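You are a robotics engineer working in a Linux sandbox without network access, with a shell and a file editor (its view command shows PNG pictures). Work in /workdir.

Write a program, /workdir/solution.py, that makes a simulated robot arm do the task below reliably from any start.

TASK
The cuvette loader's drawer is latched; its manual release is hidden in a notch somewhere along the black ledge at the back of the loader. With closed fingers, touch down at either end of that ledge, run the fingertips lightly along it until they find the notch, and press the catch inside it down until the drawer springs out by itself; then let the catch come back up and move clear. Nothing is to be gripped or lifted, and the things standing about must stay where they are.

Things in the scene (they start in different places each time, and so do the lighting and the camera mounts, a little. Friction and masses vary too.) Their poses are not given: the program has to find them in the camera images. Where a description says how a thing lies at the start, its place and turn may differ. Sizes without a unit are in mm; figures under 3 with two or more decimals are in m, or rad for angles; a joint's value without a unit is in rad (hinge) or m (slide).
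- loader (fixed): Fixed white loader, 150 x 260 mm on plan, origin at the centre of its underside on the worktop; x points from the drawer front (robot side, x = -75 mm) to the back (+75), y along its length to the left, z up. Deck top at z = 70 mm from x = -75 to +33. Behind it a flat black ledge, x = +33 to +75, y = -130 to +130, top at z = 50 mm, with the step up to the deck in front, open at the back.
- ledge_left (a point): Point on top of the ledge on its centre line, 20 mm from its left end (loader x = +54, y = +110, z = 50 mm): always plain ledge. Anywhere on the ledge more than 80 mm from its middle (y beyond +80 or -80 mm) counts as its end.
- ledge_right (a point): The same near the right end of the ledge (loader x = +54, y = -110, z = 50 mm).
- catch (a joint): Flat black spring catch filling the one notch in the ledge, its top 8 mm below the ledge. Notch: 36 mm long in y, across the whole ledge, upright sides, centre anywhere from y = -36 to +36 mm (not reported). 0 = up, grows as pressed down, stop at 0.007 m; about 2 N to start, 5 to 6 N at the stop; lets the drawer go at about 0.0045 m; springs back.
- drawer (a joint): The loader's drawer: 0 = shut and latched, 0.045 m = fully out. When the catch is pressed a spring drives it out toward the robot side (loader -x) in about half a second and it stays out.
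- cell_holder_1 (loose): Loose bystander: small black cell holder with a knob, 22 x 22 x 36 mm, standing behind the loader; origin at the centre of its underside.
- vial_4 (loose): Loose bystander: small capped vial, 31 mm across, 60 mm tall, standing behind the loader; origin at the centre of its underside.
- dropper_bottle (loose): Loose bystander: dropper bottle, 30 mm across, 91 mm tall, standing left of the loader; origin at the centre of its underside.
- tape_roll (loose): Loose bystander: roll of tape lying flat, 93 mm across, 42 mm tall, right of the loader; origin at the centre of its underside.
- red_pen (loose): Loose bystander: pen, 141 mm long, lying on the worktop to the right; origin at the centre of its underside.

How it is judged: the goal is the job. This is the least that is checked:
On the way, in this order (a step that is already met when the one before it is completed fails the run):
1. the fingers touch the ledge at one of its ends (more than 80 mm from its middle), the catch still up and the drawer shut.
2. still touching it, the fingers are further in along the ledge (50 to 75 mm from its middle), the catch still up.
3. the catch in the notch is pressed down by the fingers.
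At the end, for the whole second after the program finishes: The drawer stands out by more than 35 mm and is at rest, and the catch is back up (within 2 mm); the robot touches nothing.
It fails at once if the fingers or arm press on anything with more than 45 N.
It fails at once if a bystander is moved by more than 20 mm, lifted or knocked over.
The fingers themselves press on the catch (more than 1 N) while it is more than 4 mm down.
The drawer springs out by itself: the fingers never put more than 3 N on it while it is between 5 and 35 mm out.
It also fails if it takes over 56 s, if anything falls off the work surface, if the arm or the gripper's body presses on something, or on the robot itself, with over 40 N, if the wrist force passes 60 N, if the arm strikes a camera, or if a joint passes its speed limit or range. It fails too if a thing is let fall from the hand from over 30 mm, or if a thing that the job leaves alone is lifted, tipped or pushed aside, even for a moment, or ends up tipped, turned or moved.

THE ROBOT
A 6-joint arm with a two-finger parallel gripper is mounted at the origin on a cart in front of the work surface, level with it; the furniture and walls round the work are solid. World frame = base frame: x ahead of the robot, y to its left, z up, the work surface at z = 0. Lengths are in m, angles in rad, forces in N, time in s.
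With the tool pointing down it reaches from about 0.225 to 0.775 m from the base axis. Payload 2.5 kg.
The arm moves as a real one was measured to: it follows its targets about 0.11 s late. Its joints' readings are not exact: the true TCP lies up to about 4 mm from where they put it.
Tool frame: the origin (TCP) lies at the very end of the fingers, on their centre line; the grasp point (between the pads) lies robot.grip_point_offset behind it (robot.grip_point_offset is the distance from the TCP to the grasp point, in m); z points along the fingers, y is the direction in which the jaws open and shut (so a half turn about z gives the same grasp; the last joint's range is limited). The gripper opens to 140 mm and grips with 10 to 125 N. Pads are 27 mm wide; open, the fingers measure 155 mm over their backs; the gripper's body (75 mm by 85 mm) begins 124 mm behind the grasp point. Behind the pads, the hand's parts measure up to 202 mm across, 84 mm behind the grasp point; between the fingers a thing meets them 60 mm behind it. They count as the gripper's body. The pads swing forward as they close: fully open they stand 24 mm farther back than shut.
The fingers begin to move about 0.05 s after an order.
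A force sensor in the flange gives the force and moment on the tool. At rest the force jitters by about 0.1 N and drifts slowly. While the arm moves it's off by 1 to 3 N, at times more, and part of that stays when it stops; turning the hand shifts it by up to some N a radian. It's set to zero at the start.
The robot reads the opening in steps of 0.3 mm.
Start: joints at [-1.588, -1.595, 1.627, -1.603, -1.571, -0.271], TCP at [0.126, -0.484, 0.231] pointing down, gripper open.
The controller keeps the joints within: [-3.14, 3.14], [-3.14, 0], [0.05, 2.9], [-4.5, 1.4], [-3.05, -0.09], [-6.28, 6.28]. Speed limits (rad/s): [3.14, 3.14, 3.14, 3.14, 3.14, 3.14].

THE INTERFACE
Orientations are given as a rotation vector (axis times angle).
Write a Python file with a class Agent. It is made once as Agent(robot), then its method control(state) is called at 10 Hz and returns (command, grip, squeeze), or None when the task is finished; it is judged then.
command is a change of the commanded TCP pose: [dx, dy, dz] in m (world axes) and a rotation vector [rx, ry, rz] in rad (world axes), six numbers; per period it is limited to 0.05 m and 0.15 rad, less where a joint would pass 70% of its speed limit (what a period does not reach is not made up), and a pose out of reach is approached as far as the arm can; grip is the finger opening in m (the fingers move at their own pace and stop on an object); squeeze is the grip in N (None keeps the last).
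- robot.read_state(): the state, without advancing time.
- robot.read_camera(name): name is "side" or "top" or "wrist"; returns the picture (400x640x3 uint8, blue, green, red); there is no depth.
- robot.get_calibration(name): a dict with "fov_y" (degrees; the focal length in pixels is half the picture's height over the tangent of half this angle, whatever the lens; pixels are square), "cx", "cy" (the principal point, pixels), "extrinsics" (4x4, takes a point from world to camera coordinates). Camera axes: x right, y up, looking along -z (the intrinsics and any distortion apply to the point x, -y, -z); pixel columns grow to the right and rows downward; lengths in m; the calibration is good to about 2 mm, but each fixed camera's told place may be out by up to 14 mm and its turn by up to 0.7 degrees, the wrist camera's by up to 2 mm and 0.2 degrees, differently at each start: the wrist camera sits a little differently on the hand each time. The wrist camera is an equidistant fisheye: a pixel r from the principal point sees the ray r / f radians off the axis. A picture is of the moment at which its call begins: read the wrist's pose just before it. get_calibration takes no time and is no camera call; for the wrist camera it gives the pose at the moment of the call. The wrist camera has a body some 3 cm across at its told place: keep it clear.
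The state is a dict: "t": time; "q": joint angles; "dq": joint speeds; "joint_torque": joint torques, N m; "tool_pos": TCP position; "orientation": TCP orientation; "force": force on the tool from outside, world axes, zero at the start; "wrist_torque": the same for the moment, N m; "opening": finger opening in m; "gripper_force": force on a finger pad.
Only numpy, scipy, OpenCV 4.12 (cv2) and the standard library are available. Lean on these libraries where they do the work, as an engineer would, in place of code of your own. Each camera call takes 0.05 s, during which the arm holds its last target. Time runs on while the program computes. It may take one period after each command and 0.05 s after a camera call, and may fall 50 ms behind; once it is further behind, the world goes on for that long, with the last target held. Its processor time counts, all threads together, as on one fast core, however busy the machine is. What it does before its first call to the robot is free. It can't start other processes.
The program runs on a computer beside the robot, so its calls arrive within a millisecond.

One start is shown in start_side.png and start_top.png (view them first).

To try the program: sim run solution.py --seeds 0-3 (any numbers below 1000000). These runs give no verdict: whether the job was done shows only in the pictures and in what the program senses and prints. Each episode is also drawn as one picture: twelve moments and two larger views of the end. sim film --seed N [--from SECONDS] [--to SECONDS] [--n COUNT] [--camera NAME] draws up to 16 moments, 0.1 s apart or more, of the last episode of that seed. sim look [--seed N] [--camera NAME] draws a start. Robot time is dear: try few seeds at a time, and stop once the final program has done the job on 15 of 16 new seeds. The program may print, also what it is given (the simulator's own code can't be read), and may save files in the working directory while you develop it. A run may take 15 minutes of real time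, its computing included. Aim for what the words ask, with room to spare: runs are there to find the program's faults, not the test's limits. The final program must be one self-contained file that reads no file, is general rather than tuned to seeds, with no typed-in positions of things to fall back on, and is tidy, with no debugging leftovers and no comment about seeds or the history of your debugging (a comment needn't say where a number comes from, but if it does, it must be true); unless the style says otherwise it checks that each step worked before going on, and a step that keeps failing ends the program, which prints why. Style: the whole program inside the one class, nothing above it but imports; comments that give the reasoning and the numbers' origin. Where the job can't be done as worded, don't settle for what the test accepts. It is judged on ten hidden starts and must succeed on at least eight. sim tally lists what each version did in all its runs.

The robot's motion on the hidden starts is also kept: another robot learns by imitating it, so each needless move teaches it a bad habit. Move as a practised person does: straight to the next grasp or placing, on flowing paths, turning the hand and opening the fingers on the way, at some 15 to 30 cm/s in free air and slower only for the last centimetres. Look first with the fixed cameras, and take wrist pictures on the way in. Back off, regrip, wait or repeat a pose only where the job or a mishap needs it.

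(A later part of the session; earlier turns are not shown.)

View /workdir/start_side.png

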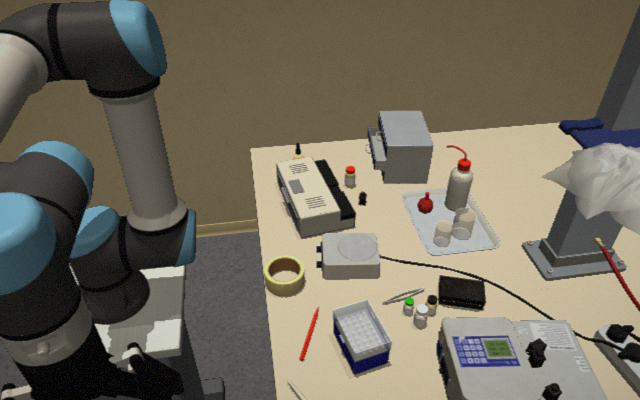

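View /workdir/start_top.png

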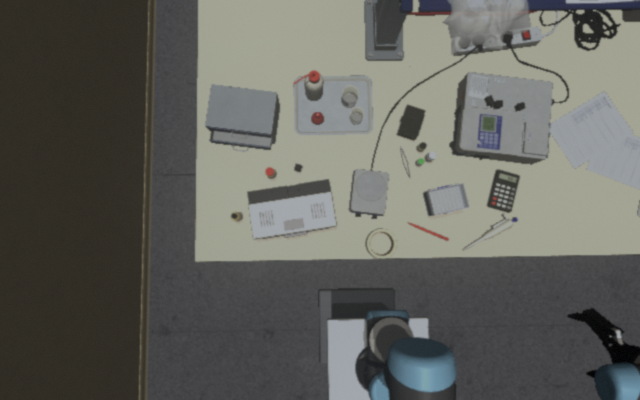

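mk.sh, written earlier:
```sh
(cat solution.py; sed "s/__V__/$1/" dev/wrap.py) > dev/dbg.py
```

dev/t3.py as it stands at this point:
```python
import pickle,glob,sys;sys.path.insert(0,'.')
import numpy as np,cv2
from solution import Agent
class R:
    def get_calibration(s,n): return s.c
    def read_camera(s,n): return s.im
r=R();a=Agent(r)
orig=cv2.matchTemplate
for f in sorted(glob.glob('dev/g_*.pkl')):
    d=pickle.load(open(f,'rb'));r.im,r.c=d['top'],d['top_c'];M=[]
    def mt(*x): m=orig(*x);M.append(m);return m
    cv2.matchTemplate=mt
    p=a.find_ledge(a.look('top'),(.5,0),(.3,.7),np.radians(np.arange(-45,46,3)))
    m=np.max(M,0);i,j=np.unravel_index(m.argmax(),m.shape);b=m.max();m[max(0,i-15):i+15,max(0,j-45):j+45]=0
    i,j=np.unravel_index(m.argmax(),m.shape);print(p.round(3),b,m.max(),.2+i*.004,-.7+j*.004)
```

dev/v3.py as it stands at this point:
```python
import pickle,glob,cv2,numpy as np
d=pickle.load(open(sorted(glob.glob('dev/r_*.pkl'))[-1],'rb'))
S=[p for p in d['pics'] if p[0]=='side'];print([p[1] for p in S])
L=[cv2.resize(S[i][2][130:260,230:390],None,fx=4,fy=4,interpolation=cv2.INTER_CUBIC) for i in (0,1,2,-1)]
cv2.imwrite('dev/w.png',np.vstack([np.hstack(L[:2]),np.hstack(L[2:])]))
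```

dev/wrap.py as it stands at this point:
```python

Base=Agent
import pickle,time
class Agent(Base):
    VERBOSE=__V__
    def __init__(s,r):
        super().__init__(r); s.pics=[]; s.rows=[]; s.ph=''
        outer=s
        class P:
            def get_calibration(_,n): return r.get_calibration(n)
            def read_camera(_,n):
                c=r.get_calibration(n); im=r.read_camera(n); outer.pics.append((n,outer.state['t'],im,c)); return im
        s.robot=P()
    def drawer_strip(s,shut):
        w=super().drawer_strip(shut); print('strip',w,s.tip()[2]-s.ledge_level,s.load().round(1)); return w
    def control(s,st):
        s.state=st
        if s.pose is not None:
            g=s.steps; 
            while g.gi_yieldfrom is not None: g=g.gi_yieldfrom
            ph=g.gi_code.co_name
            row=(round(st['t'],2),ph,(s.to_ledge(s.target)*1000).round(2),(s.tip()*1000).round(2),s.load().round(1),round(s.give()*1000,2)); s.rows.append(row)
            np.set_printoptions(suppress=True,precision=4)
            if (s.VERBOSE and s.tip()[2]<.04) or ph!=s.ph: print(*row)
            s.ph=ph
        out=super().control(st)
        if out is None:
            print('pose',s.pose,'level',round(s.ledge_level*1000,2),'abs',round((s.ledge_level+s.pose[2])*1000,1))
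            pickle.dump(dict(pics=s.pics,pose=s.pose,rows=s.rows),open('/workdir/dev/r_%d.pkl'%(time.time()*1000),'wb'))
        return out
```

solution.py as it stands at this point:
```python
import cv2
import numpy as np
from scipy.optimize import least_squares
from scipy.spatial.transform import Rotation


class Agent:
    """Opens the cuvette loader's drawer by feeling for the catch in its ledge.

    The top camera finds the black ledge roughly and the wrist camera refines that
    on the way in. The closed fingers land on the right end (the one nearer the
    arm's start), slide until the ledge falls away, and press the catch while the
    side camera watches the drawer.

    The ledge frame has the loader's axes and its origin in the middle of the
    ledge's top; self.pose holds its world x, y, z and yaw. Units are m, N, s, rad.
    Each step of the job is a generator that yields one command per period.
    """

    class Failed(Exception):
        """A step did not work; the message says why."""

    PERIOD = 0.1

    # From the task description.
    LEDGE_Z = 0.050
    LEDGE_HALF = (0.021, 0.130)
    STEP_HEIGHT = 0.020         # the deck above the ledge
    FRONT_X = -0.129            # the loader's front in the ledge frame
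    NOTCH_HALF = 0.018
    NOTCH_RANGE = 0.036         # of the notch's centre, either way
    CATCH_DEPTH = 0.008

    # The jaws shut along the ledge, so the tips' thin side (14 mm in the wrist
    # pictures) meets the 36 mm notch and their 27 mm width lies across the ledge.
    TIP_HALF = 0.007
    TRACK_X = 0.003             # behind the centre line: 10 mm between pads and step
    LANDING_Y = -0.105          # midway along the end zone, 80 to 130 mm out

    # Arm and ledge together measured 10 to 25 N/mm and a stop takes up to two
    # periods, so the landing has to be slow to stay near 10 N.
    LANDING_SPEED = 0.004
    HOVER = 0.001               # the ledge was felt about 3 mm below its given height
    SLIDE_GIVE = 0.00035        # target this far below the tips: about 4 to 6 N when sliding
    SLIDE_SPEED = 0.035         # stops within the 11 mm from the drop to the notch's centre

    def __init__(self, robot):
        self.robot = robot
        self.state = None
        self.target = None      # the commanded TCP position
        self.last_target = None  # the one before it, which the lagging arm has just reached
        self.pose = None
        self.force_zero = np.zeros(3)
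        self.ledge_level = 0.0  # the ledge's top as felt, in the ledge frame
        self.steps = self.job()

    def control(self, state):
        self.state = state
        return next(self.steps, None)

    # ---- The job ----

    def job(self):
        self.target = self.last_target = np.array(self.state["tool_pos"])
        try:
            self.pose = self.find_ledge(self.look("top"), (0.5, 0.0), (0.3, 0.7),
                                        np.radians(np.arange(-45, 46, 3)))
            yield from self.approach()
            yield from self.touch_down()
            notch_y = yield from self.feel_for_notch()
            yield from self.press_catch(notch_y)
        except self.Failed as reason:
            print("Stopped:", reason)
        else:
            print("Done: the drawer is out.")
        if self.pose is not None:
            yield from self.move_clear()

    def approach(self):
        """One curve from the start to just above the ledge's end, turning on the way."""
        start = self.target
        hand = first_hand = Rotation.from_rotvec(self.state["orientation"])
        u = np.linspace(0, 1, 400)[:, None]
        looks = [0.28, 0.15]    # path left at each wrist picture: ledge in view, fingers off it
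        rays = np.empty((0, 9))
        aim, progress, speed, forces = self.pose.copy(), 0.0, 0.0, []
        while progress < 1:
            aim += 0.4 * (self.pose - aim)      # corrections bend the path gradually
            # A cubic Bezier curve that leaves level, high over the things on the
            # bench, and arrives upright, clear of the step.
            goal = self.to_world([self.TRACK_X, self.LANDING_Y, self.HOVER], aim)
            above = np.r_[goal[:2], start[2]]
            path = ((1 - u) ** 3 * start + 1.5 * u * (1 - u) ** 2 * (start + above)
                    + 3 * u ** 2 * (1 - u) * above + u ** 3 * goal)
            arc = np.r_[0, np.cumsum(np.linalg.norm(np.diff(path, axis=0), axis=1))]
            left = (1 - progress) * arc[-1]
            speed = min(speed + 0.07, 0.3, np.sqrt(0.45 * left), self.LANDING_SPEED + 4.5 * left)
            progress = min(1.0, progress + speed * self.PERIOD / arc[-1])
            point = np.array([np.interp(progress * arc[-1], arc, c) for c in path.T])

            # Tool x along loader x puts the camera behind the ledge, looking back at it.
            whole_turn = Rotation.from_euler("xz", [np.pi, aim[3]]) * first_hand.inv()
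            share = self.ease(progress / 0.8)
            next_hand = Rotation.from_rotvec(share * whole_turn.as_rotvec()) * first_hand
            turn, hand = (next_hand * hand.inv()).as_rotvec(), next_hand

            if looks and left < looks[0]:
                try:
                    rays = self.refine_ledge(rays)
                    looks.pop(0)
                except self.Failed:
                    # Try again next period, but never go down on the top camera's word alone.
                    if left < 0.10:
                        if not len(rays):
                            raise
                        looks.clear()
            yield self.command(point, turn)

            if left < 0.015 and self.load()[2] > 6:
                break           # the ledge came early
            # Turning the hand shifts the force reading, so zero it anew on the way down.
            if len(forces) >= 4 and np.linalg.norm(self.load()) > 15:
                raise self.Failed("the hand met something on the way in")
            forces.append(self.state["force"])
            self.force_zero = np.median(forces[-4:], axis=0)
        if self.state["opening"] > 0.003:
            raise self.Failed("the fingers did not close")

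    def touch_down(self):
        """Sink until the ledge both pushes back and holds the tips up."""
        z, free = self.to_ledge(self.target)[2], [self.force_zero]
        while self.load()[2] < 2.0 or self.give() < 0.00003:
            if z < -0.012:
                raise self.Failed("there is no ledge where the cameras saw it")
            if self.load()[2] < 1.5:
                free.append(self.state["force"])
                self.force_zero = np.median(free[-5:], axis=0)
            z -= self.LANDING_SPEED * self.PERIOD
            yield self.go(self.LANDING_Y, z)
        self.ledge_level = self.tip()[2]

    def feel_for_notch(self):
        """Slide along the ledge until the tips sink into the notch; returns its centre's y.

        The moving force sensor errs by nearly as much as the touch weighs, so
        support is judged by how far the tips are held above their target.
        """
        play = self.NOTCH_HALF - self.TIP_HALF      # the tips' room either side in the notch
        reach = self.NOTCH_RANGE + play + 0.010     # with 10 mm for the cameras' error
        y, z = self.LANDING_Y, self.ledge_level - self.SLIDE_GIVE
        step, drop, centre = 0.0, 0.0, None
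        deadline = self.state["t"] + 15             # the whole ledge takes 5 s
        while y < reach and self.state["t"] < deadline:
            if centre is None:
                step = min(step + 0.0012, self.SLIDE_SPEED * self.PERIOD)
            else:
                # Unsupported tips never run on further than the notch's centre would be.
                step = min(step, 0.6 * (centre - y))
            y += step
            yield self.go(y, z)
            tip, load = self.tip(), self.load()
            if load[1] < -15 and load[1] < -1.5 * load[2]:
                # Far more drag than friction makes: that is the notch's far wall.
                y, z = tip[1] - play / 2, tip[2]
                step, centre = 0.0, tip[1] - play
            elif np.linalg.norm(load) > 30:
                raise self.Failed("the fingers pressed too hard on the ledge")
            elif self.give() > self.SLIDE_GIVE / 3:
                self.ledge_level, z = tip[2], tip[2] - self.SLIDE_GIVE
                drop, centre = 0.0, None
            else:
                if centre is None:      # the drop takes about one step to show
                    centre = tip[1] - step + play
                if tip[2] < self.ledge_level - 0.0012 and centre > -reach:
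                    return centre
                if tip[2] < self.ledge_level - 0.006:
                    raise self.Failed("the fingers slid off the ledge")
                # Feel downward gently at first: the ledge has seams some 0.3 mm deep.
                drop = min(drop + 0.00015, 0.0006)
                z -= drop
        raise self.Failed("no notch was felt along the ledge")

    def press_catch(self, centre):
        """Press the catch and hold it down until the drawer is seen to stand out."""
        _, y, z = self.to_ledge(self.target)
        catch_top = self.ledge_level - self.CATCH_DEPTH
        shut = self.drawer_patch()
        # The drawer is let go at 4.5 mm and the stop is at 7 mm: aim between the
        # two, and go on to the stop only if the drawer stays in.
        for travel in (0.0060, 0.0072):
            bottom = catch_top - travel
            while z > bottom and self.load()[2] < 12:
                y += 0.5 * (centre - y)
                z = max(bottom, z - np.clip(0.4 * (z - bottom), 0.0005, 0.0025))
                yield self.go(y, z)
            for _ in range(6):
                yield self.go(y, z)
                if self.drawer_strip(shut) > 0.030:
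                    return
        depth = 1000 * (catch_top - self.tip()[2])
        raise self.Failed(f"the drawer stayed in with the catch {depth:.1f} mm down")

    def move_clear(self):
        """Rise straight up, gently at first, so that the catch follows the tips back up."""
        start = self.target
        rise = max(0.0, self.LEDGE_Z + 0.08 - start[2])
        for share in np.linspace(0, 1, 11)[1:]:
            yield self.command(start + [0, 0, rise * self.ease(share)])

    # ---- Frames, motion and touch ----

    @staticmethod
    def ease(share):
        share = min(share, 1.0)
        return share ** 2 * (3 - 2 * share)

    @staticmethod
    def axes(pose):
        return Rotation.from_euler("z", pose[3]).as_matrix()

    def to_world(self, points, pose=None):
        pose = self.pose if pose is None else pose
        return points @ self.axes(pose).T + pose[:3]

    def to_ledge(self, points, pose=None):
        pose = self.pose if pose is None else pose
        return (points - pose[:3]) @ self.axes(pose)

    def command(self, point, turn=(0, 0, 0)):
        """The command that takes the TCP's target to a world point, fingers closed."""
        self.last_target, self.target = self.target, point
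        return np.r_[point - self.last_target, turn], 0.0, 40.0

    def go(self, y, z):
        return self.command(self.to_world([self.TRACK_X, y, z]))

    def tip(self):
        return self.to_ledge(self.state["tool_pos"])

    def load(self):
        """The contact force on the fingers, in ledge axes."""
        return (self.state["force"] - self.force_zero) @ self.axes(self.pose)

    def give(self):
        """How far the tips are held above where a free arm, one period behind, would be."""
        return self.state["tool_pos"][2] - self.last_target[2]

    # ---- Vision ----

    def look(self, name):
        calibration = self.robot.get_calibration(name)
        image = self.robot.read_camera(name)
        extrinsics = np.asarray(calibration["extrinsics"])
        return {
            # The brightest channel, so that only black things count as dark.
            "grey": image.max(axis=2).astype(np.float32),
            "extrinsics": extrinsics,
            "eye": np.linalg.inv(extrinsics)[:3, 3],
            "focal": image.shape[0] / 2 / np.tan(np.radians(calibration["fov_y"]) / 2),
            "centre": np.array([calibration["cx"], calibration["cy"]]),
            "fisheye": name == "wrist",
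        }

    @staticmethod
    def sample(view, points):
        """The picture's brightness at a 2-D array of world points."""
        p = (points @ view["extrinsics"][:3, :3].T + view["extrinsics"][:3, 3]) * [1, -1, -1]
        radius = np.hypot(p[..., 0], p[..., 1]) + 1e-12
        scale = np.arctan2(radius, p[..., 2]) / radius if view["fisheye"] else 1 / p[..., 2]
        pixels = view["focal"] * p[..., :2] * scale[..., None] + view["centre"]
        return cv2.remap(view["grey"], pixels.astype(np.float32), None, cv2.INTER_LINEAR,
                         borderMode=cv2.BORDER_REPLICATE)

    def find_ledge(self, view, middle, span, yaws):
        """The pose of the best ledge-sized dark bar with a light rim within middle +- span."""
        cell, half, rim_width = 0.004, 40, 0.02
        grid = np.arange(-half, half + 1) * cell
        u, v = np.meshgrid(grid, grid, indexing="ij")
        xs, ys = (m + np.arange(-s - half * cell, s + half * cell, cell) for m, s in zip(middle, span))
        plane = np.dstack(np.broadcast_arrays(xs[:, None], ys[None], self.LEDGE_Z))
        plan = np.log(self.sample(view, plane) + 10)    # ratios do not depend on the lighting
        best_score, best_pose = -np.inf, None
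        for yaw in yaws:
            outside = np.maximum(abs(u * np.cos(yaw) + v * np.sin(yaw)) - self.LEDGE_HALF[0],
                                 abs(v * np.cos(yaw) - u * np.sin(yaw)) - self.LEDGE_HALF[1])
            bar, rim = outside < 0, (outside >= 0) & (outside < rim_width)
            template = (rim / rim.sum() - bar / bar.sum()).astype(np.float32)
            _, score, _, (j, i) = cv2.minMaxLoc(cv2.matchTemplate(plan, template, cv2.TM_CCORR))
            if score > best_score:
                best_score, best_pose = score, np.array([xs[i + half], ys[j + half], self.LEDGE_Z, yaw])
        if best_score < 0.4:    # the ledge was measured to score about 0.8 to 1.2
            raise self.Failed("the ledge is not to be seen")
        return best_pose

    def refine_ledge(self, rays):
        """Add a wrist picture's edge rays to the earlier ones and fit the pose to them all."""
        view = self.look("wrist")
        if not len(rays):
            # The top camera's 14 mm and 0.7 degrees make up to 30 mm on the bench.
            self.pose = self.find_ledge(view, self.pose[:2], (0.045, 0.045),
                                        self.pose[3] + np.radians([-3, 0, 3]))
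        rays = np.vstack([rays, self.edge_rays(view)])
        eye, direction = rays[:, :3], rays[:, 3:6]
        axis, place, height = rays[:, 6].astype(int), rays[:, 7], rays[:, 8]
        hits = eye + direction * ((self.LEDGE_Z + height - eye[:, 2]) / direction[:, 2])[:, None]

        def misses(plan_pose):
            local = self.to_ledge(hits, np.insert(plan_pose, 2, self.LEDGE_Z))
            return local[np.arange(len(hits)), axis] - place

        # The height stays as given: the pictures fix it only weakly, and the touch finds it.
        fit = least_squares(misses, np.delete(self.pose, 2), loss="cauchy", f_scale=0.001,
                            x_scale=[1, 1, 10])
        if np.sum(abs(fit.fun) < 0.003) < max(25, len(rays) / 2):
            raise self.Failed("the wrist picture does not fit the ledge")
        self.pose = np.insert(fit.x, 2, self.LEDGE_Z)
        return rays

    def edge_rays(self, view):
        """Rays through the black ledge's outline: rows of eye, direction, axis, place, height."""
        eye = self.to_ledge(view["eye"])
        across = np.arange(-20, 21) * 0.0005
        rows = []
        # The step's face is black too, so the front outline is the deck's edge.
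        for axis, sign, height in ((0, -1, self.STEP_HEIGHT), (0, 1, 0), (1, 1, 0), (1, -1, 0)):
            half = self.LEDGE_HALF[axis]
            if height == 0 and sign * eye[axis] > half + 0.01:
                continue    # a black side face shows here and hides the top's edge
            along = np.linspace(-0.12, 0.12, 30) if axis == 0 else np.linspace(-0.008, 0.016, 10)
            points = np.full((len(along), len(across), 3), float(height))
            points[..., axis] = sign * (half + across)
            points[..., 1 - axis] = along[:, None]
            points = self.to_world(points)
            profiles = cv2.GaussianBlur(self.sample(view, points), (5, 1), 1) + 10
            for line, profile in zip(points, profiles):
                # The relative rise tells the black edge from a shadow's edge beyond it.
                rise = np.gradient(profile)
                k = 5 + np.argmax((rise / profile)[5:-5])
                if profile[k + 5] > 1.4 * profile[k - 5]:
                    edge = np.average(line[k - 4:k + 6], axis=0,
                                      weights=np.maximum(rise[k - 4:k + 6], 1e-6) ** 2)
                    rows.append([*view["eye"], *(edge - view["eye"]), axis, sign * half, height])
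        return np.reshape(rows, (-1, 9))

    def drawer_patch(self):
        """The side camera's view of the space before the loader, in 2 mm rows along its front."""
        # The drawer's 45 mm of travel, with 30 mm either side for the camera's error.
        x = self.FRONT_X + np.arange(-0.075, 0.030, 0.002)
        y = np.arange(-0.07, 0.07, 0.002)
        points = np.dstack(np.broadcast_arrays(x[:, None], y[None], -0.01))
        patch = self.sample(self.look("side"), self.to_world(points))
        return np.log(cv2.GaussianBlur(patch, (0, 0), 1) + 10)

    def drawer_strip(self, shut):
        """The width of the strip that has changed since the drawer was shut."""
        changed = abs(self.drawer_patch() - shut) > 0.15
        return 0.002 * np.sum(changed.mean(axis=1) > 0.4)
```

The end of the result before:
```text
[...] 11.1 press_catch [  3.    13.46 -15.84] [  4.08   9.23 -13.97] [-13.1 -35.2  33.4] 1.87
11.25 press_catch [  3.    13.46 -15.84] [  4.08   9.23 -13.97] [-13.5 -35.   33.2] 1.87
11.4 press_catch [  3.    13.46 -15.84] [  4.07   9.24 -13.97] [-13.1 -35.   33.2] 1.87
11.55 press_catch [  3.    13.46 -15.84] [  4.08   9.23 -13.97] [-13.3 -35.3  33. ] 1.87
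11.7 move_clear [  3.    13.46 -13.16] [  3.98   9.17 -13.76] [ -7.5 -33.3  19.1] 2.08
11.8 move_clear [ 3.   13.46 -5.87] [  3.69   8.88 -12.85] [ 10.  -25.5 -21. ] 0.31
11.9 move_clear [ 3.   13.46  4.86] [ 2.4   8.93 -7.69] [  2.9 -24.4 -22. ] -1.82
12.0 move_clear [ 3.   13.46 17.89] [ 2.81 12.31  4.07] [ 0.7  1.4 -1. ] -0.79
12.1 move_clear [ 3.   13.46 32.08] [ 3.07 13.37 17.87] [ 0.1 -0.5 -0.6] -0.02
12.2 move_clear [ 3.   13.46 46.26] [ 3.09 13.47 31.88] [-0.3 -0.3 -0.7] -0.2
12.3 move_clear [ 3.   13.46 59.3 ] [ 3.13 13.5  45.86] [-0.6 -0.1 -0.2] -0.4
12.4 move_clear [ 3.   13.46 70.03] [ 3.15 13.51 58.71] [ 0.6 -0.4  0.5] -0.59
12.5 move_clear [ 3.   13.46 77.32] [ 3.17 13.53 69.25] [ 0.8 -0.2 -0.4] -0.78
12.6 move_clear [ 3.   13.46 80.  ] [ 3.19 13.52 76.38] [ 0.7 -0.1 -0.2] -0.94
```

```bash
cd /workdir; python3 - <<'E'
s=open('solution.py').read()
def rep(a,b):
    global s
    assert s.count(a)==1,a
    s=s.replace(a,b)
rep("""                y, z = tip[1] - play / 2, tip[2]
                step, centre = 0.0, tip[1] - play
""","""                y = centre = tip[1] - play
                z, step = tip[2], 0.0
                for _ in range(2):
                    yield self.go(y, z)
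""")
rep("""                y += 0.5 * (centre - y)
                z = max(""","""                side_load = self.load()[1]
                if abs(side_load) > 8:      # rubbing a wall of the notch: step away from it
                    y = centre = self.tip()[1] + 0.005 * np.sign(side_load)
                y += 0.5 * (centre - y)
                z = max(""")
rep("""            if score > best_score:
""","""            # Clutter and shadows can be dark on average; only the ledge is dark all over.
            window = plan[i:i + len(grid), j:j + len(grid)]
            score += np.percentile(window[rim], 25) - np.percentile(window[bar], 75)
            if score > best_score:
""")
rep("        if best_score < 0.4:","        self.sc=best_score\n        if best_score < 0.4:")
open('solution.py','w').write(s)
E
cat > dev/t3.py <<'E'
import pickle,glob,sys,time;sys.path.insert(0,'.')
import numpy as np,cv2
from solution import Agent
class R:
    def get_calibration(s,n): return s.c
    def read_camera(s,n): return s.im
r=R();a=Agent(r)
Y=np.radians(np.arange(-45,46,3))
for f in sorted(glob.glob('dev/g_*.pkl')):
    d=pickle.load(open(f,'rb'));r.im,r.c=d['top'],d['top_c'];t=time.process_time()
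    p=a.find_ledge(a.look('top'),(.5,0),(.3,.7),Y);b=a.sc;t=time.process_time()-t
    try:a.find_ledge(a.look('top'),(.5,-.3),(.3,.38),Y)
    except a.Failed:pass
    print(p.round(3),b,a.sc,t)
for f in sorted(glob.glob('dev/r_*.pkl')):
    d=pickle.load(open(f,'rb'));_,_,r.im,r.c=d['pics'][1];p=d['pose']
    q=a.find_ledge(a.look('wrist'),p[:2]+.02,(.045,.045),p[3]+np.radians([-2,1,4]));print((q-p).round(3),a.sc)
E
python3 dev/t3.py; sed -i '/self.sc=best_score/d' solution.py
```

```text
[ 0.516  0.276  0.05  -0.209] 2.1833887 0.29494077 0.055630022
[ 0.536  0.292  0.05  -0.157] 2.106857 0.40486258 0.048531537000000124
[0.548 0.296 0.05  0.209] 2.2966216 0.39251328 0.05044766899999997
[0.552 0.336 0.05  0.052] 1.5970969 0.55158275 0.047964155999999925
[ 0.512  0.332  0.05  -0.209] 2.2659967 0.481035 0.04796702499999994
[ 0.552  0.308  0.05  -0.105] 1.8363191 0.5476436 0.050658077999999884
[ 0.556  0.308  0.05  -0.052] 1.5312853 0.3731259 0.04909412599999996
[ 0.544  0.256  0.05  -0.105] 1.9228424 0.4722324 0.047545174999999995
[ 0.003 -0.005  0.004  0.017] 2.0306501
[-0.001 -0.009  0.007  0.017] 2.501857
[-0.001 -0.009  0.004  0.017] 2.2985222
[-0.001 -0.001  0.002  0.017] 2.3202953
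[-0.001 -0.001  0.     0.017] 2.2998435
[-0.001 -0.001  0.     0.017] 1.5415959
[-0.001 -0.005  0.     0.017] 2.2911901
```

```bash
cd /workdir; sed -i 's/if best_score < 0.4:    # .*/if best_score < 0.8:    # the ledge was measured to score over 1.5, clutter under 0.6/' solution.py
python3 - <<'E'
s=open('dev/wrap.py').read()
s=s.replace("or ph!=s.ph: print","or 0: print")
s=s.replace("            print('pose'","""            F=[r for r in s.rows if r[1]=='feel_for_notch']; E=[r for r in F if r[3][1]<-52]; Pz=[r for r in s.rows if r[1]=='press_catch']
            if F and Pz: print('land y',F[0][3][1],'min give',min(r[5] for r in E),'slide N',np.median([r[4][2] for r in E]),'max side',max(abs(r[4][1]) for r in F),'press y',Pz[-1][3][1],'max side',max(abs(r[4][1]) for r in Pz))
            print('pose'""")
open('dev/wrap.py','w').write(s)
E
tail -8 dev/wall.py > dev/tailw; sh dev/mk.sh 0; cat dev/dbg.py > dev/wall.py; sed -n '/^B2=/,$p' dev/tailw >> dev/wall.py; sim run dev/wall.py --seeds 3;  sim run dev/dbg.py --seeds 10-15
```

```text
seed 3: ran (12.85 s)
  peaks (forces smoothed over 0.04 s; joint_speed as a share of its limit): {'wrist_N': 23.17, 'joint_speed': 0.27}
  printed:
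    strip 0.056 -0.013550526840321316 [-1.5 -0.9  4.7]
    Done: the drawer is out.
    land y -104.88 min give 0.33 slide N 3.3 max side 18.5 press y -2.16 max side 1.4
    pose [0.5509 0.3456 0.05   0.0397] level -4.41 abs 45.6
seed 3 drawn, picture: /workdir/pics/film_20_3.png
1 run
seed 10: ran (11.15 s)
  peaks (forces smoothed over 0.04 s; joint_speed as a share of its limit): {'wrist_N': 12.78, 'joint_speed': 0.27}
  printed:
    strip 0.054 -0.013704230801194754 [-1.7 -0.9  5. ]
    Done: the drawer is out.
    land y -104.86 min give 0.33 slide N 4.1 max side 4.9 press y -23.95 max side 0.9
    pose [ 0.5428  0.2743  0.05   -0.1495] level -3.1 abs 46.9
seed 11: ran (12.65 s)
  peaks (forces smoothed over 0.04 s; joint_speed as a share of its limit): {'wrist_N': 13.59, 'joint_speed': 0.27}
  printed:
    strip 0.058 -0.013683151678362038 [-1.8 -0.8  5.1]
    Done: the drawer is out.
    land y -104.86 min give 0.33 slide N 4.2 max side 6.5 press y 35.55 max side 0.9
    pose [ 0.5531  0.2357  0.05   -0.2003] level -3.19 abs 46.8
seed 12: ran (11.25 s)
  peaks (forces smoothed over 0.04 s; joint_speed as a share of its limit): {'wrist_N': 12.97, 'joint_speed': 0.27}
  printed:
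    strip 0.056 -0.013703574782171199 [-1.2 -1.   4.9]
    Done: the drawer is out.
    land y -104.86 min give 0.33 slide N 4.8 max side 5.4 press y -16.94 max side 1.8
    pose [ 0.542   0.258   0.05   -0.1389] level -3.21 abs 46.8
seed 13: ran (12.65 s)
  peaks (forces smoothed over 0.04 s; joint_speed as a share of its limit): {'wrist_N': 10.94, 'joint_speed': 0.27}
  printed:
    strip 0.056 -0.013698595106175868 [-1.1 -0.4  4.2]
    Done: the drawer is out.
    land y -104.87 min give 0.32 slide N 4.3 max side 5.7 press y 35.54 max side 0.9
    pose [ 0.5234  0.253   0.05   -0.1002] level -3.1 abs 46.9
seed 14: ran (12.15 s)
  peaks (forces smoothed over 0.04 s; joint_speed as a share of its limit): {'wrist_N': 8.4, 'joint_speed': 0.28}
  printed:
    strip 0.056 -0.013665438866274984 [-2.  -0.4  4.4]
    Done: the drawer is out.
    land y -104.88 min give 0.33 slide N 2.7 max side 4.4 press y 4.0 max side 0.7
    pose [0.5302 0.3536 0.05   0.1629] level -3.25 abs 46.8
seed 15: ran (10.95 s)
  peaks (forces smoothed over 0.04 s; joint_speed as a share of its limit): {'wrist_N': 12.78, 'joint_speed': 0.29}
  printed:
    strip 0.044 -0.013721018840845131 [-0.7 -0.8  4.9]
    Done: the drawer is out.
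    land y -104.86 min give 0.31 slide N 5.3 max side 5.7 press y -27.44 max side 1.2
    pose [ 0.5047  0.2989  0.05   -0.1912] level -2.97 abs 47.0
seed 10 drawn, picture: /workdir/pics/film_26_10.png
seed 11 drawn, picture: /workdir/pics/film_26_11.png
seed 12 drawn, picture: /workdir/pics/film_26_12.png
seed 13 drawn, picture: /workdir/pics/film_26_13.png
seed 14 drawn, picture: /workdir/pics/film_26_14.png
seed 15 drawn, picture: /workdir/pics/film_26_15.png
6 run
```

```bash
cd /workdir; sed -n 1,260p solution.py
```

View /workdir/pics/film_26_11.png

```text
import cv2
import numpy as np
from scipy.optimize import least_squares
from scipy.spatial.transform import Rotation


class Agent:
    """Opens the cuvette loader's drawer by feeling for the catch in its ledge.

    The top camera finds the black ledge roughly and the wrist camera refines that
    on the way in. The closed fingers land on the right end (the one nearer the
    arm's start), slide until the ledge falls away, and press the catch while the
    side camera watches the drawer.

    The ledge frame has the loader's axes and its origin in the middle of the
    ledge's top; self.pose holds its world x, y, z and yaw. Units are m, N, s, rad.
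    Each step of the job is a generator that yields one command per period.
    """

    class Failed(Exception):
        """A step did not work; the message says why."""

    PERIOD = 0.1

    # From the task description.
    LEDGE_Z = 0.050
    LEDGE_HALF = (0.021, 0.130)
    STEP_HEIGHT = 0.020         # the deck above the ledge
    FRONT_X = -0.129            # the loader's front in the ledge frame
    NOTCH_HALF = 0.018
    NOTCH_RANGE = 0.036         # of the notch's centre, either way
    CATCH_DEPTH = 0.008

    # The jaws shut along the ledge, so the tips' thin side (14 mm in the wrist
    # pictures) meets the 36 mm notch and their 27 mm width lies across the ledge.
    TIP_HALF = 0.007
    TRACK_X = 0.003             # behind the centre line: 10 mm between pads and step
    LANDING_Y = -0.105          # midway along the end zone, 80 to 130 mm out

    # Arm and ledge together measured 10 to 25 N/mm and a stop takes up to two
    # periods, so the landing has to be slow to stay near 10 N.
    LANDING_SPEED = 0.004
    HOVER = 0.001               # the ledge was felt about 3 mm below its given height
    SLIDE_GIVE = 0.00035        # target this far below the tips: about 4 to 6 N when sliding
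    SLIDE_SPEED = 0.035         # stops within the 11 mm from the drop to the notch's centre

    def __init__(self, robot):
        self.robot = robot
        self.state = None
        self.target = None      # the commanded TCP position
        self.last_target = None  # the one before it, which the lagging arm has just reached
        self.pose = None
        self.force_zero = np.zeros(3)
        self.ledge_level = 0.0  # the ledge's top as felt, in the ledge frame
        self.steps = self.job()

    def control(self, state):
        self.state = state
        return next(self.steps, None)

    # ---- The job ----

    def job(self):
        self.target = self.last_target = np.array(self.state["tool_pos"])
        try:
            self.pose = self.find_ledge(self.look("top"), (0.5, 0.0), (0.3, 0.7),
                                        np.radians(np.arange(-45, 46, 3)))
            yield from self.approach()
            yield from self.touch_down()
            notch_y = yield from self.feel_for_notch()
            yield from self.press_catch(notch_y)
        except self.Failed as reason:
            print("Stopped:", reason)
        else:
            print("Done: the drawer is out.")
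        if self.pose is not None:
            yield from self.move_clear()

    def approach(self):
        """One curve from the start to just above the ledge's end, turning on the way."""
        start = self.target
        hand = first_hand = Rotation.from_rotvec(self.state["orientation"])
        u = np.linspace(0, 1, 400)[:, None]
        looks = [0.28, 0.15]    # path left at each wrist picture: ledge in view, fingers off it
        rays = np.empty((0, 9))
        aim, progress, speed, forces = self.pose.copy(), 0.0, 0.0, []
        while progress < 1:
            aim += 0.4 * (self.pose - aim)      # corrections bend the path gradually
            # A cubic Bezier curve that leaves level, high over the things on the
            # bench, and arrives upright, clear of the step.
            goal = self.to_world([self.TRACK_X, self.LANDING_Y, self.HOVER], aim)
            above = np.r_[goal[:2], start[2]]
            path = ((1 - u) ** 3 * start + 1.5 * u * (1 - u) ** 2 * (start + above)
                    + 3 * u ** 2 * (1 - u) * above + u ** 3 * goal)
            arc = np.r_[0, np.cumsum(np.linalg.norm(np.diff(path, axis=0), axis=1))]
            left = (1 - progress) * arc[-1]
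            speed = min(speed + 0.07, 0.3, np.sqrt(0.45 * left), self.LANDING_SPEED + 4.5 * left)
            progress = min(1.0, progress + speed * self.PERIOD / arc[-1])
            point = np.array([np.interp(progress * arc[-1], arc, c) for c in path.T])

            # Tool x along loader x puts the camera behind the ledge, looking back at it.
            whole_turn = Rotation.from_euler("xz", [np.pi, aim[3]]) * first_hand.inv()
            share = self.ease(progress / 0.8)
            next_hand = Rotation.from_rotvec(share * whole_turn.as_rotvec()) * first_hand
            turn, hand = (next_hand * hand.inv()).as_rotvec(), next_hand

            if looks and left < looks[0]:
                try:
                    rays = self.refine_ledge(rays)
                    looks.pop(0)
                except self.Failed:
                    # Try again next period, but never go down on the top camera's word alone.
                    if left < 0.10:
                        if not len(rays):
                            raise
                        looks.clear()
            yield self.command(point, turn)

            if left < 0.015 and self.load()[2] > 6:
                break           # the ledge came early
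            # Turning the hand shifts the force reading, so zero it anew on the way down.
            if len(forces) >= 4 and np.linalg.norm(self.load()) > 15:
                raise self.Failed("the hand met something on the way in")
            forces.append(self.state["force"])
            self.force_zero = np.median(forces[-4:], axis=0)
        if self.state["opening"] > 0.003:
            raise self.Failed("the fingers did not close")

    def touch_down(self):
        """Sink until the ledge both pushes back and holds the tips up."""
        z, free = self.to_ledge(self.target)[2], [self.force_zero]
        while self.load()[2] < 2.0 or self.give() < 0.00003:
            if z < -0.012:
                raise self.Failed("there is no ledge where the cameras saw it")
            if self.load()[2] < 1.5:
                free.append(self.state["force"])
                self.force_zero = np.median(free[-5:], axis=0)
            z -= self.LANDING_SPEED * self.PERIOD
            yield self.go(self.LANDING_Y, z)
        self.ledge_level = self.tip()[2]

    def feel_for_notch(self):
        """Slide along the ledge until the tips sink into the notch; returns its centre's y.

        The moving force sensor errs by nearly as much as the touch weighs, so
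        support is judged by how far the tips are held above their target.
        """
        play = self.NOTCH_HALF - self.TIP_HALF      # the tips' room either side in the notch
        reach = self.NOTCH_RANGE + play + 0.010     # with 10 mm for the cameras' error
        y, z = self.LANDING_Y, self.ledge_level - self.SLIDE_GIVE
        step, drop, centre = 0.0, 0.0, None
        deadline = self.state["t"] + 15             # the whole ledge takes 5 s
        while y < reach and self.state["t"] < deadline:
            if centre is None:
                step = min(step + 0.0012, self.SLIDE_SPEED * self.PERIOD)
            else:
                # Unsupported tips never run on further than the notch's centre would be.
                step = min(step, 0.6 * (centre - y))
            y += step
            yield self.go(y, z)
            tip, load = self.tip(), self.load()
            if load[1] < -15 and load[1] < -1.5 * load[2]:
                # Far more drag than friction makes: that is the notch's far wall.
                y = centre = tip[1] - play
                z, step = tip[2], 0.0
                for _ in range(2):
                    yield self.go(y, z)
            elif np.linalg.norm(load) > 30:
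                raise self.Failed("the fingers pressed too hard on the ledge")
            elif self.give() > self.SLIDE_GIVE / 3:
                self.ledge_level, z = tip[2], tip[2] - self.SLIDE_GIVE
                drop, centre = 0.0, None
            else:
                if centre is None:      # the drop takes about one step to show
                    centre = tip[1] - step + play
                if tip[2] < self.ledge_level - 0.0012 and centre > -reach:
                    return centre
                if tip[2] < self.ledge_level - 0.006:
                    raise self.Failed("the fingers slid off the ledge")
                # Feel downward gently at first: the ledge has seams some 0.3 mm deep.
                drop = min(drop + 0.00015, 0.0006)
                z -= drop
        raise self.Failed("no notch was felt along the ledge")

    def press_catch(self, centre):
        """Press the catch and hold it down until the drawer is seen to stand out."""
        _, y, z = self.to_ledge(self.target)
        catch_top = self.ledge_level - self.CATCH_DEPTH
        shut = self.drawer_patch()
        # The drawer is let go at 4.5 mm and the stop is at 7 mm: aim between the
        # two, and go on to the stop only if the drawer stays in.
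        for travel in (0.0060, 0.0072):
            bottom = catch_top - travel
            while z > bottom and self.load()[2] < 12:
                side_load = self.load()[1]
                if abs(side_load) > 8:      # rubbing a wall of the notch: step away from it
                    y = centre = self.tip()[1] + 0.005 * np.sign(side_load)
                y += 0.5 * (centre - y)
                z = max(bottom, z - np.clip(0.4 * (z - bottom), 0.0005, 0.0025))
                yield self.go(y, z)
            for _ in range(6):
                yield self.go(y, z)
                if self.drawer_strip(shut) > 0.030:
                    return
        depth = 1000 * (catch_top - self.tip()[2])
        raise self.Failed(f"the drawer stayed in with the catch {depth:.1f} mm down")

    def move_clear(self):
        """Rise straight up, gently at first, so that the catch follows the tips back up."""
        start = self.target
        rise = max(0.0, self.LEDGE_Z + 0.08 - start[2])
        for share in np.linspace(0, 1, 11)[1:]:
            yield self.command(start + [0, 0, rise * self.ease(share)])

    # ---- Frames, motion and touch ----

    @staticmethod
    def ease(share):
        share = min(share, 1.0)
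        return share ** 2 * (3 - 2 * share)

    @staticmethod
    def axes(pose):
        return Rotation.from_euler("z", pose[3]).as_matrix()

    def to_world(self, points, pose=None):
        pose = self.pose if pose is None else pose
        return points @ self.axes(pose).T + pose[:3]

    def to_ledge(self, points, pose=None):
        pose = self.pose if pose is None else pose
        return (points - pose[:3]) @ self.axes(pose)

    def command(self, point, turn=(0, 0, 0)):
        """The command that takes the TCP's target to a world point, fingers closed."""
        self.last_target, self.target = self.target, point
        return np.r_[point - self.last_target, turn], 0.0, 40.0

    def go(self, y, z):
        return self.command(self.to_world([self.TRACK_X, y, z]))

    def tip(self):
        return self.to_ledge(self.state["tool_pos"])

    def load(self):
        """The contact force on the fingers, in ledge axes."""
        return (self.state["force"] - self.force_zero) @ self.axes(self.pose)

    def give(self):
        """How far the tips are held above where a free arm, one period behind, would be."""
        return self.state["tool_pos"][2] - self.last_target[2]

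    # ---- Vision ----

    def look(self, name):
        calibration = self.robot.get_calibration(name)
        image = self.robot.read_camera(name)
        extrinsics = np.asarray(calibration["extrinsics"])
        return {
            # The brightest channel, so that only black things count as dark.
```

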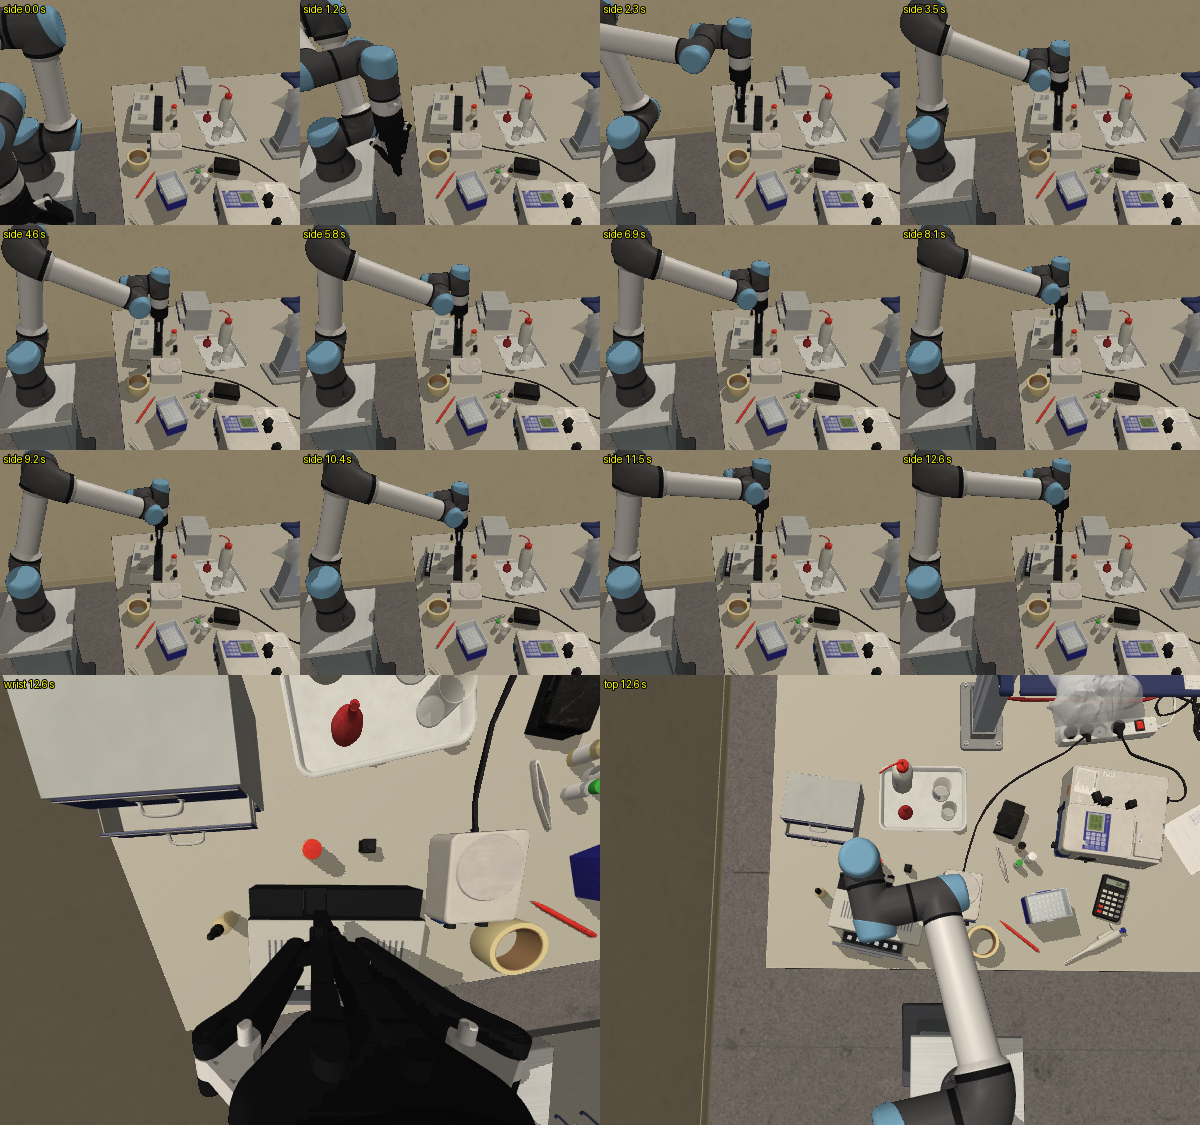

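```bash
cd /workdir; python3 - <<'E'
s=open('solution.py').read()
s=s.replace("about 4 to 6 N when sliding","about 3 to 6 N when sliding")
s=s.replace("""        try:
            self.pose = self.find_ledge(self.look("top")""","""        try:
            # Search the bench within the arm's reach, the drawer facing the robot's side.
            self.pose = self.find_ledge(self.look("top")""")
s=s.replace("""            speed = min(speed + 0.07""","""            # Speed up at 0.7 m/s^2 to 0.3 m/s, then brake evenly into the landing speed.
            speed = min(speed + 0.07""")
s=s.replace("""        self.target = None      # the commanded TCP position
        self.last_target = None  # the one""","""        self.target = None          # the commanded TCP position
        self.last_target = None     # the one""").replace("self.ledge_level = 0.0  #","self.ledge_level = 0.0      #")
open('solution.py','w').write(s)
E
sim run solution.py --seeds 100-107 | grep -v drawn
```

```bash
cd /workdir; sim run solution.py --seeds 108-115 | grep -v drawn; python3 - <<'E'
import cv2,glob,numpy as np
L=[]
for s in range(100,116):
    im=cv2.imread(glob.glob('pics/film_*_%d.png'%s)[-1])
    a=cv2.resize(im[50:180,90:220],(260,260),interpolation=cv2.INTER_CUBIC);b=cv2.resize(im[500:630,990:1120],(260,260),interpolation=cv2.INTER_CUBIC)
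    L.append(np.hstack([a,b]))
L+= [0*L[0]]*2
cv2.imwrite('dev/w.png',np.vstack([np.hstack(L[i:i+3]) for i in range(0,18,3)]))
E
sim tally
```

View /workdir/dev/w.png

```text
seed 100: ran (10.85 s)
  peaks (forces smoothed over 0.04 s; joint_speed as a share of its limit): {'wrist_N': 11.1, 'joint_speed': 0.27}
  printed:
    Done: the drawer is out.
seed 101: ran (12.65 s)
  peaks (forces smoothed over 0.04 s; joint_speed as a share of its limit): {'wrist_N': 10.09, 'joint_speed': 0.28}
  printed:
    Done: the drawer is out.
seed 102: ran (12.05 s)
  peaks (forces smoothed over 0.04 s; joint_speed as a share of its limit): {'wrist_N': 11.6, 'joint_speed': 0.28}
  printed:
    Done: the drawer is out.
seed 103: ran (11.25 s)
  peaks (forces smoothed over 0.04 s; joint_speed as a share of its limit): {'wrist_N': 11.02, 'joint_speed': 0.28}
  printed:
    Done: the drawer is out.
seed 104: ran (12.55 s)
  peaks (forces smoothed over 0.04 s; joint_speed as a share of its limit): {'wrist_N': 16.11, 'joint_speed': 0.31}
  printed:
    Done: the drawer is out.
seed 105: ran (11.45 s)
  peaks (forces smoothed over 0.04 s; joint_speed as a share of its limit): {'wrist_N': 8.53, 'joint_speed': 0.26}
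  printed:
    Done: the drawer is out.
seed 106: ran (11.35 s)
  peaks (forces smoothed over 0.04 s; joint_speed as a share of its limit): {'wrist_N': 10.54, 'joint_speed': 0.29}
  printed:
    Done: the drawer is out.
seed 107: ran (10.75 s)
  peaks (forces smoothed over 0.04 s; joint_speed as a share of its limit): {'wrist_N': 9.32, 'joint_speed': 0.28}
  printed:
    Done: the drawer is out.
8 run
```

```text
seed 108: ran (11.05 s)
  peaks (forces smoothed over 0.04 s; joint_speed as a share of its limit): {'wrist_N': 8.55, 'joint_speed': 0.25}
  printed:
    Done: the drawer is out.
seed 109: ran (11.35 s)
  peaks (forces smoothed over 0.04 s; joint_speed as a share of its limit): {'wrist_N': 7.94, 'joint_speed': 0.25}
  printed:
    Done: the drawer is out.
seed 110: ran (12.55 s)
  peaks (forces smoothed over 0.04 s; joint_speed as a share of its limit): {'wrist_N': 13.5, 'joint_speed': 0.28}
  printed:
    Done: the drawer is out.
seed 111: ran (10.95 s)
  peaks (forces smoothed over 0.04 s; joint_speed as a share of its limit): {'wrist_N': 11.49, 'joint_speed': 0.27}
  printed:
    Done: the drawer is out.
seed 112: ran (12.05 s)
  peaks (forces smoothed over 0.04 s; joint_speed as a share of its limit): {'wrist_N': 12.75, 'joint_speed': 0.28}
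  printed:
    Done: the drawer is out.
seed 113: ran (12.95 s)
  peaks (forces smoothed over 0.04 s; joint_speed as a share of its limit): {'wrist_N': 11.89, 'joint_speed': 0.27}
  printed:
    Done: the drawer is out.
seed 114: ran (12.25 s)
  peaks (forces smoothed over 0.04 s; joint_speed as a share of its limit): {'wrist_N': 10.78, 'joint_speed': 0.28}
  printed:
    Done: the drawer is out.
seed 115: ran (11.15 s)
  peaks (forces smoothed over 0.04 s; joint_speed as a share of its limit): {'wrist_N': 9.89, 'joint_speed': 0.28}
  printed:
    Done: the drawer is out.
8 run
version 1, dev/grab.py: 8 runs, on seeds 0-7; peak wrist force 0 N, highest fall 0 mm, largest shift of a thing to be left alone 0 mm
version 2, dev/appr.py: 1 runs, on seeds 1; peak wrist force 3 N, highest fall 0 mm, largest shift of a thing to be left alone 0 mm
version 3, dev/c1.py: 1 runs, on seeds 1; peak wrist force 10 N, highest fall 0 mm, largest shift of a thing to be left alone 0 mm
version 4, dev/dbg.py: 1 runs, on seeds 1; peak wrist force 9 N, highest fall 0 mm, largest shift of a thing to be left alone 0 mm
version 5, dev/dbg.py: 4 runs, on seeds 0,2-4; peak wrist force 61 N, highest fall 0 mm, largest shift of a thing to be left alone 0 mm
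version 6, dev/dbg.py: 1 runs, on seeds 2; peak wrist force 61 N, highest fall 0 mm, largest shift of a thing to be left alone 0 mm
version 7, dev/dbg.py: 2 runs, on seeds 0,2; peak wrist force 14 N, highest fall 0 mm, largest shift of a thing to be left alone 0 mm
version 8, dev/wall.py: 1 runs, on seeds 3; peak wrist force 50 N, highest fall 0 mm, largest shift of a thing to be left alone 0 mm
version 9, dev/wall.py: 1 runs, on seeds 3; peak wrist force 23 N, highest fall 0 mm, largest shift of a thing to be left alone 0 mm
version 10, dev/dbg.py: 6 runs, on seeds 10-15; peak wrist force 14 N, highest fall 0 mm, largest shift of a thing to be left alone 0 mm
version 11, solution.py as it stands: 16 runs, on seeds 100-115; peak wrist force 16 N, highest fall 0 mm, largest shift of a thing to be left alone 0 mm
```

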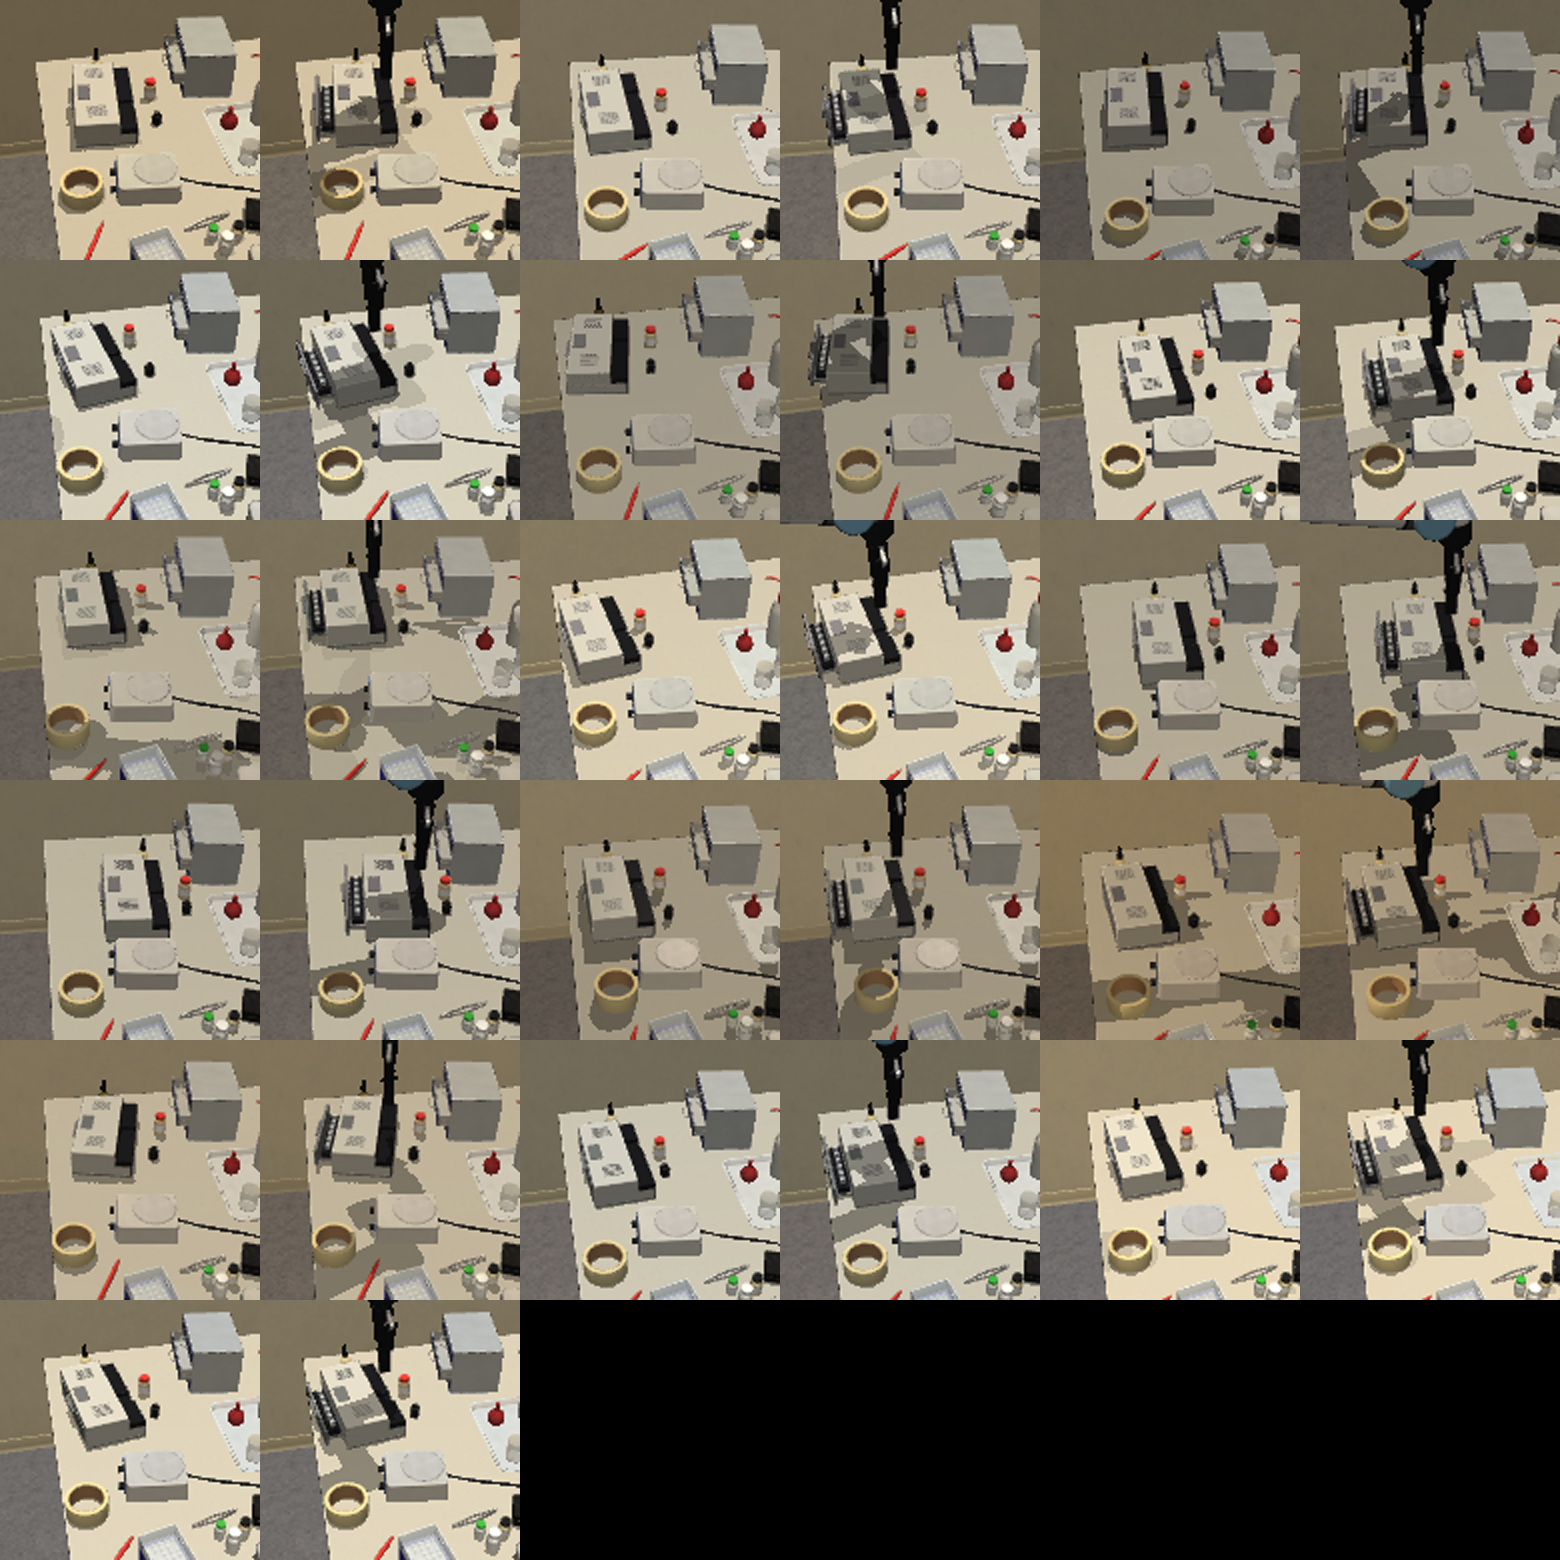

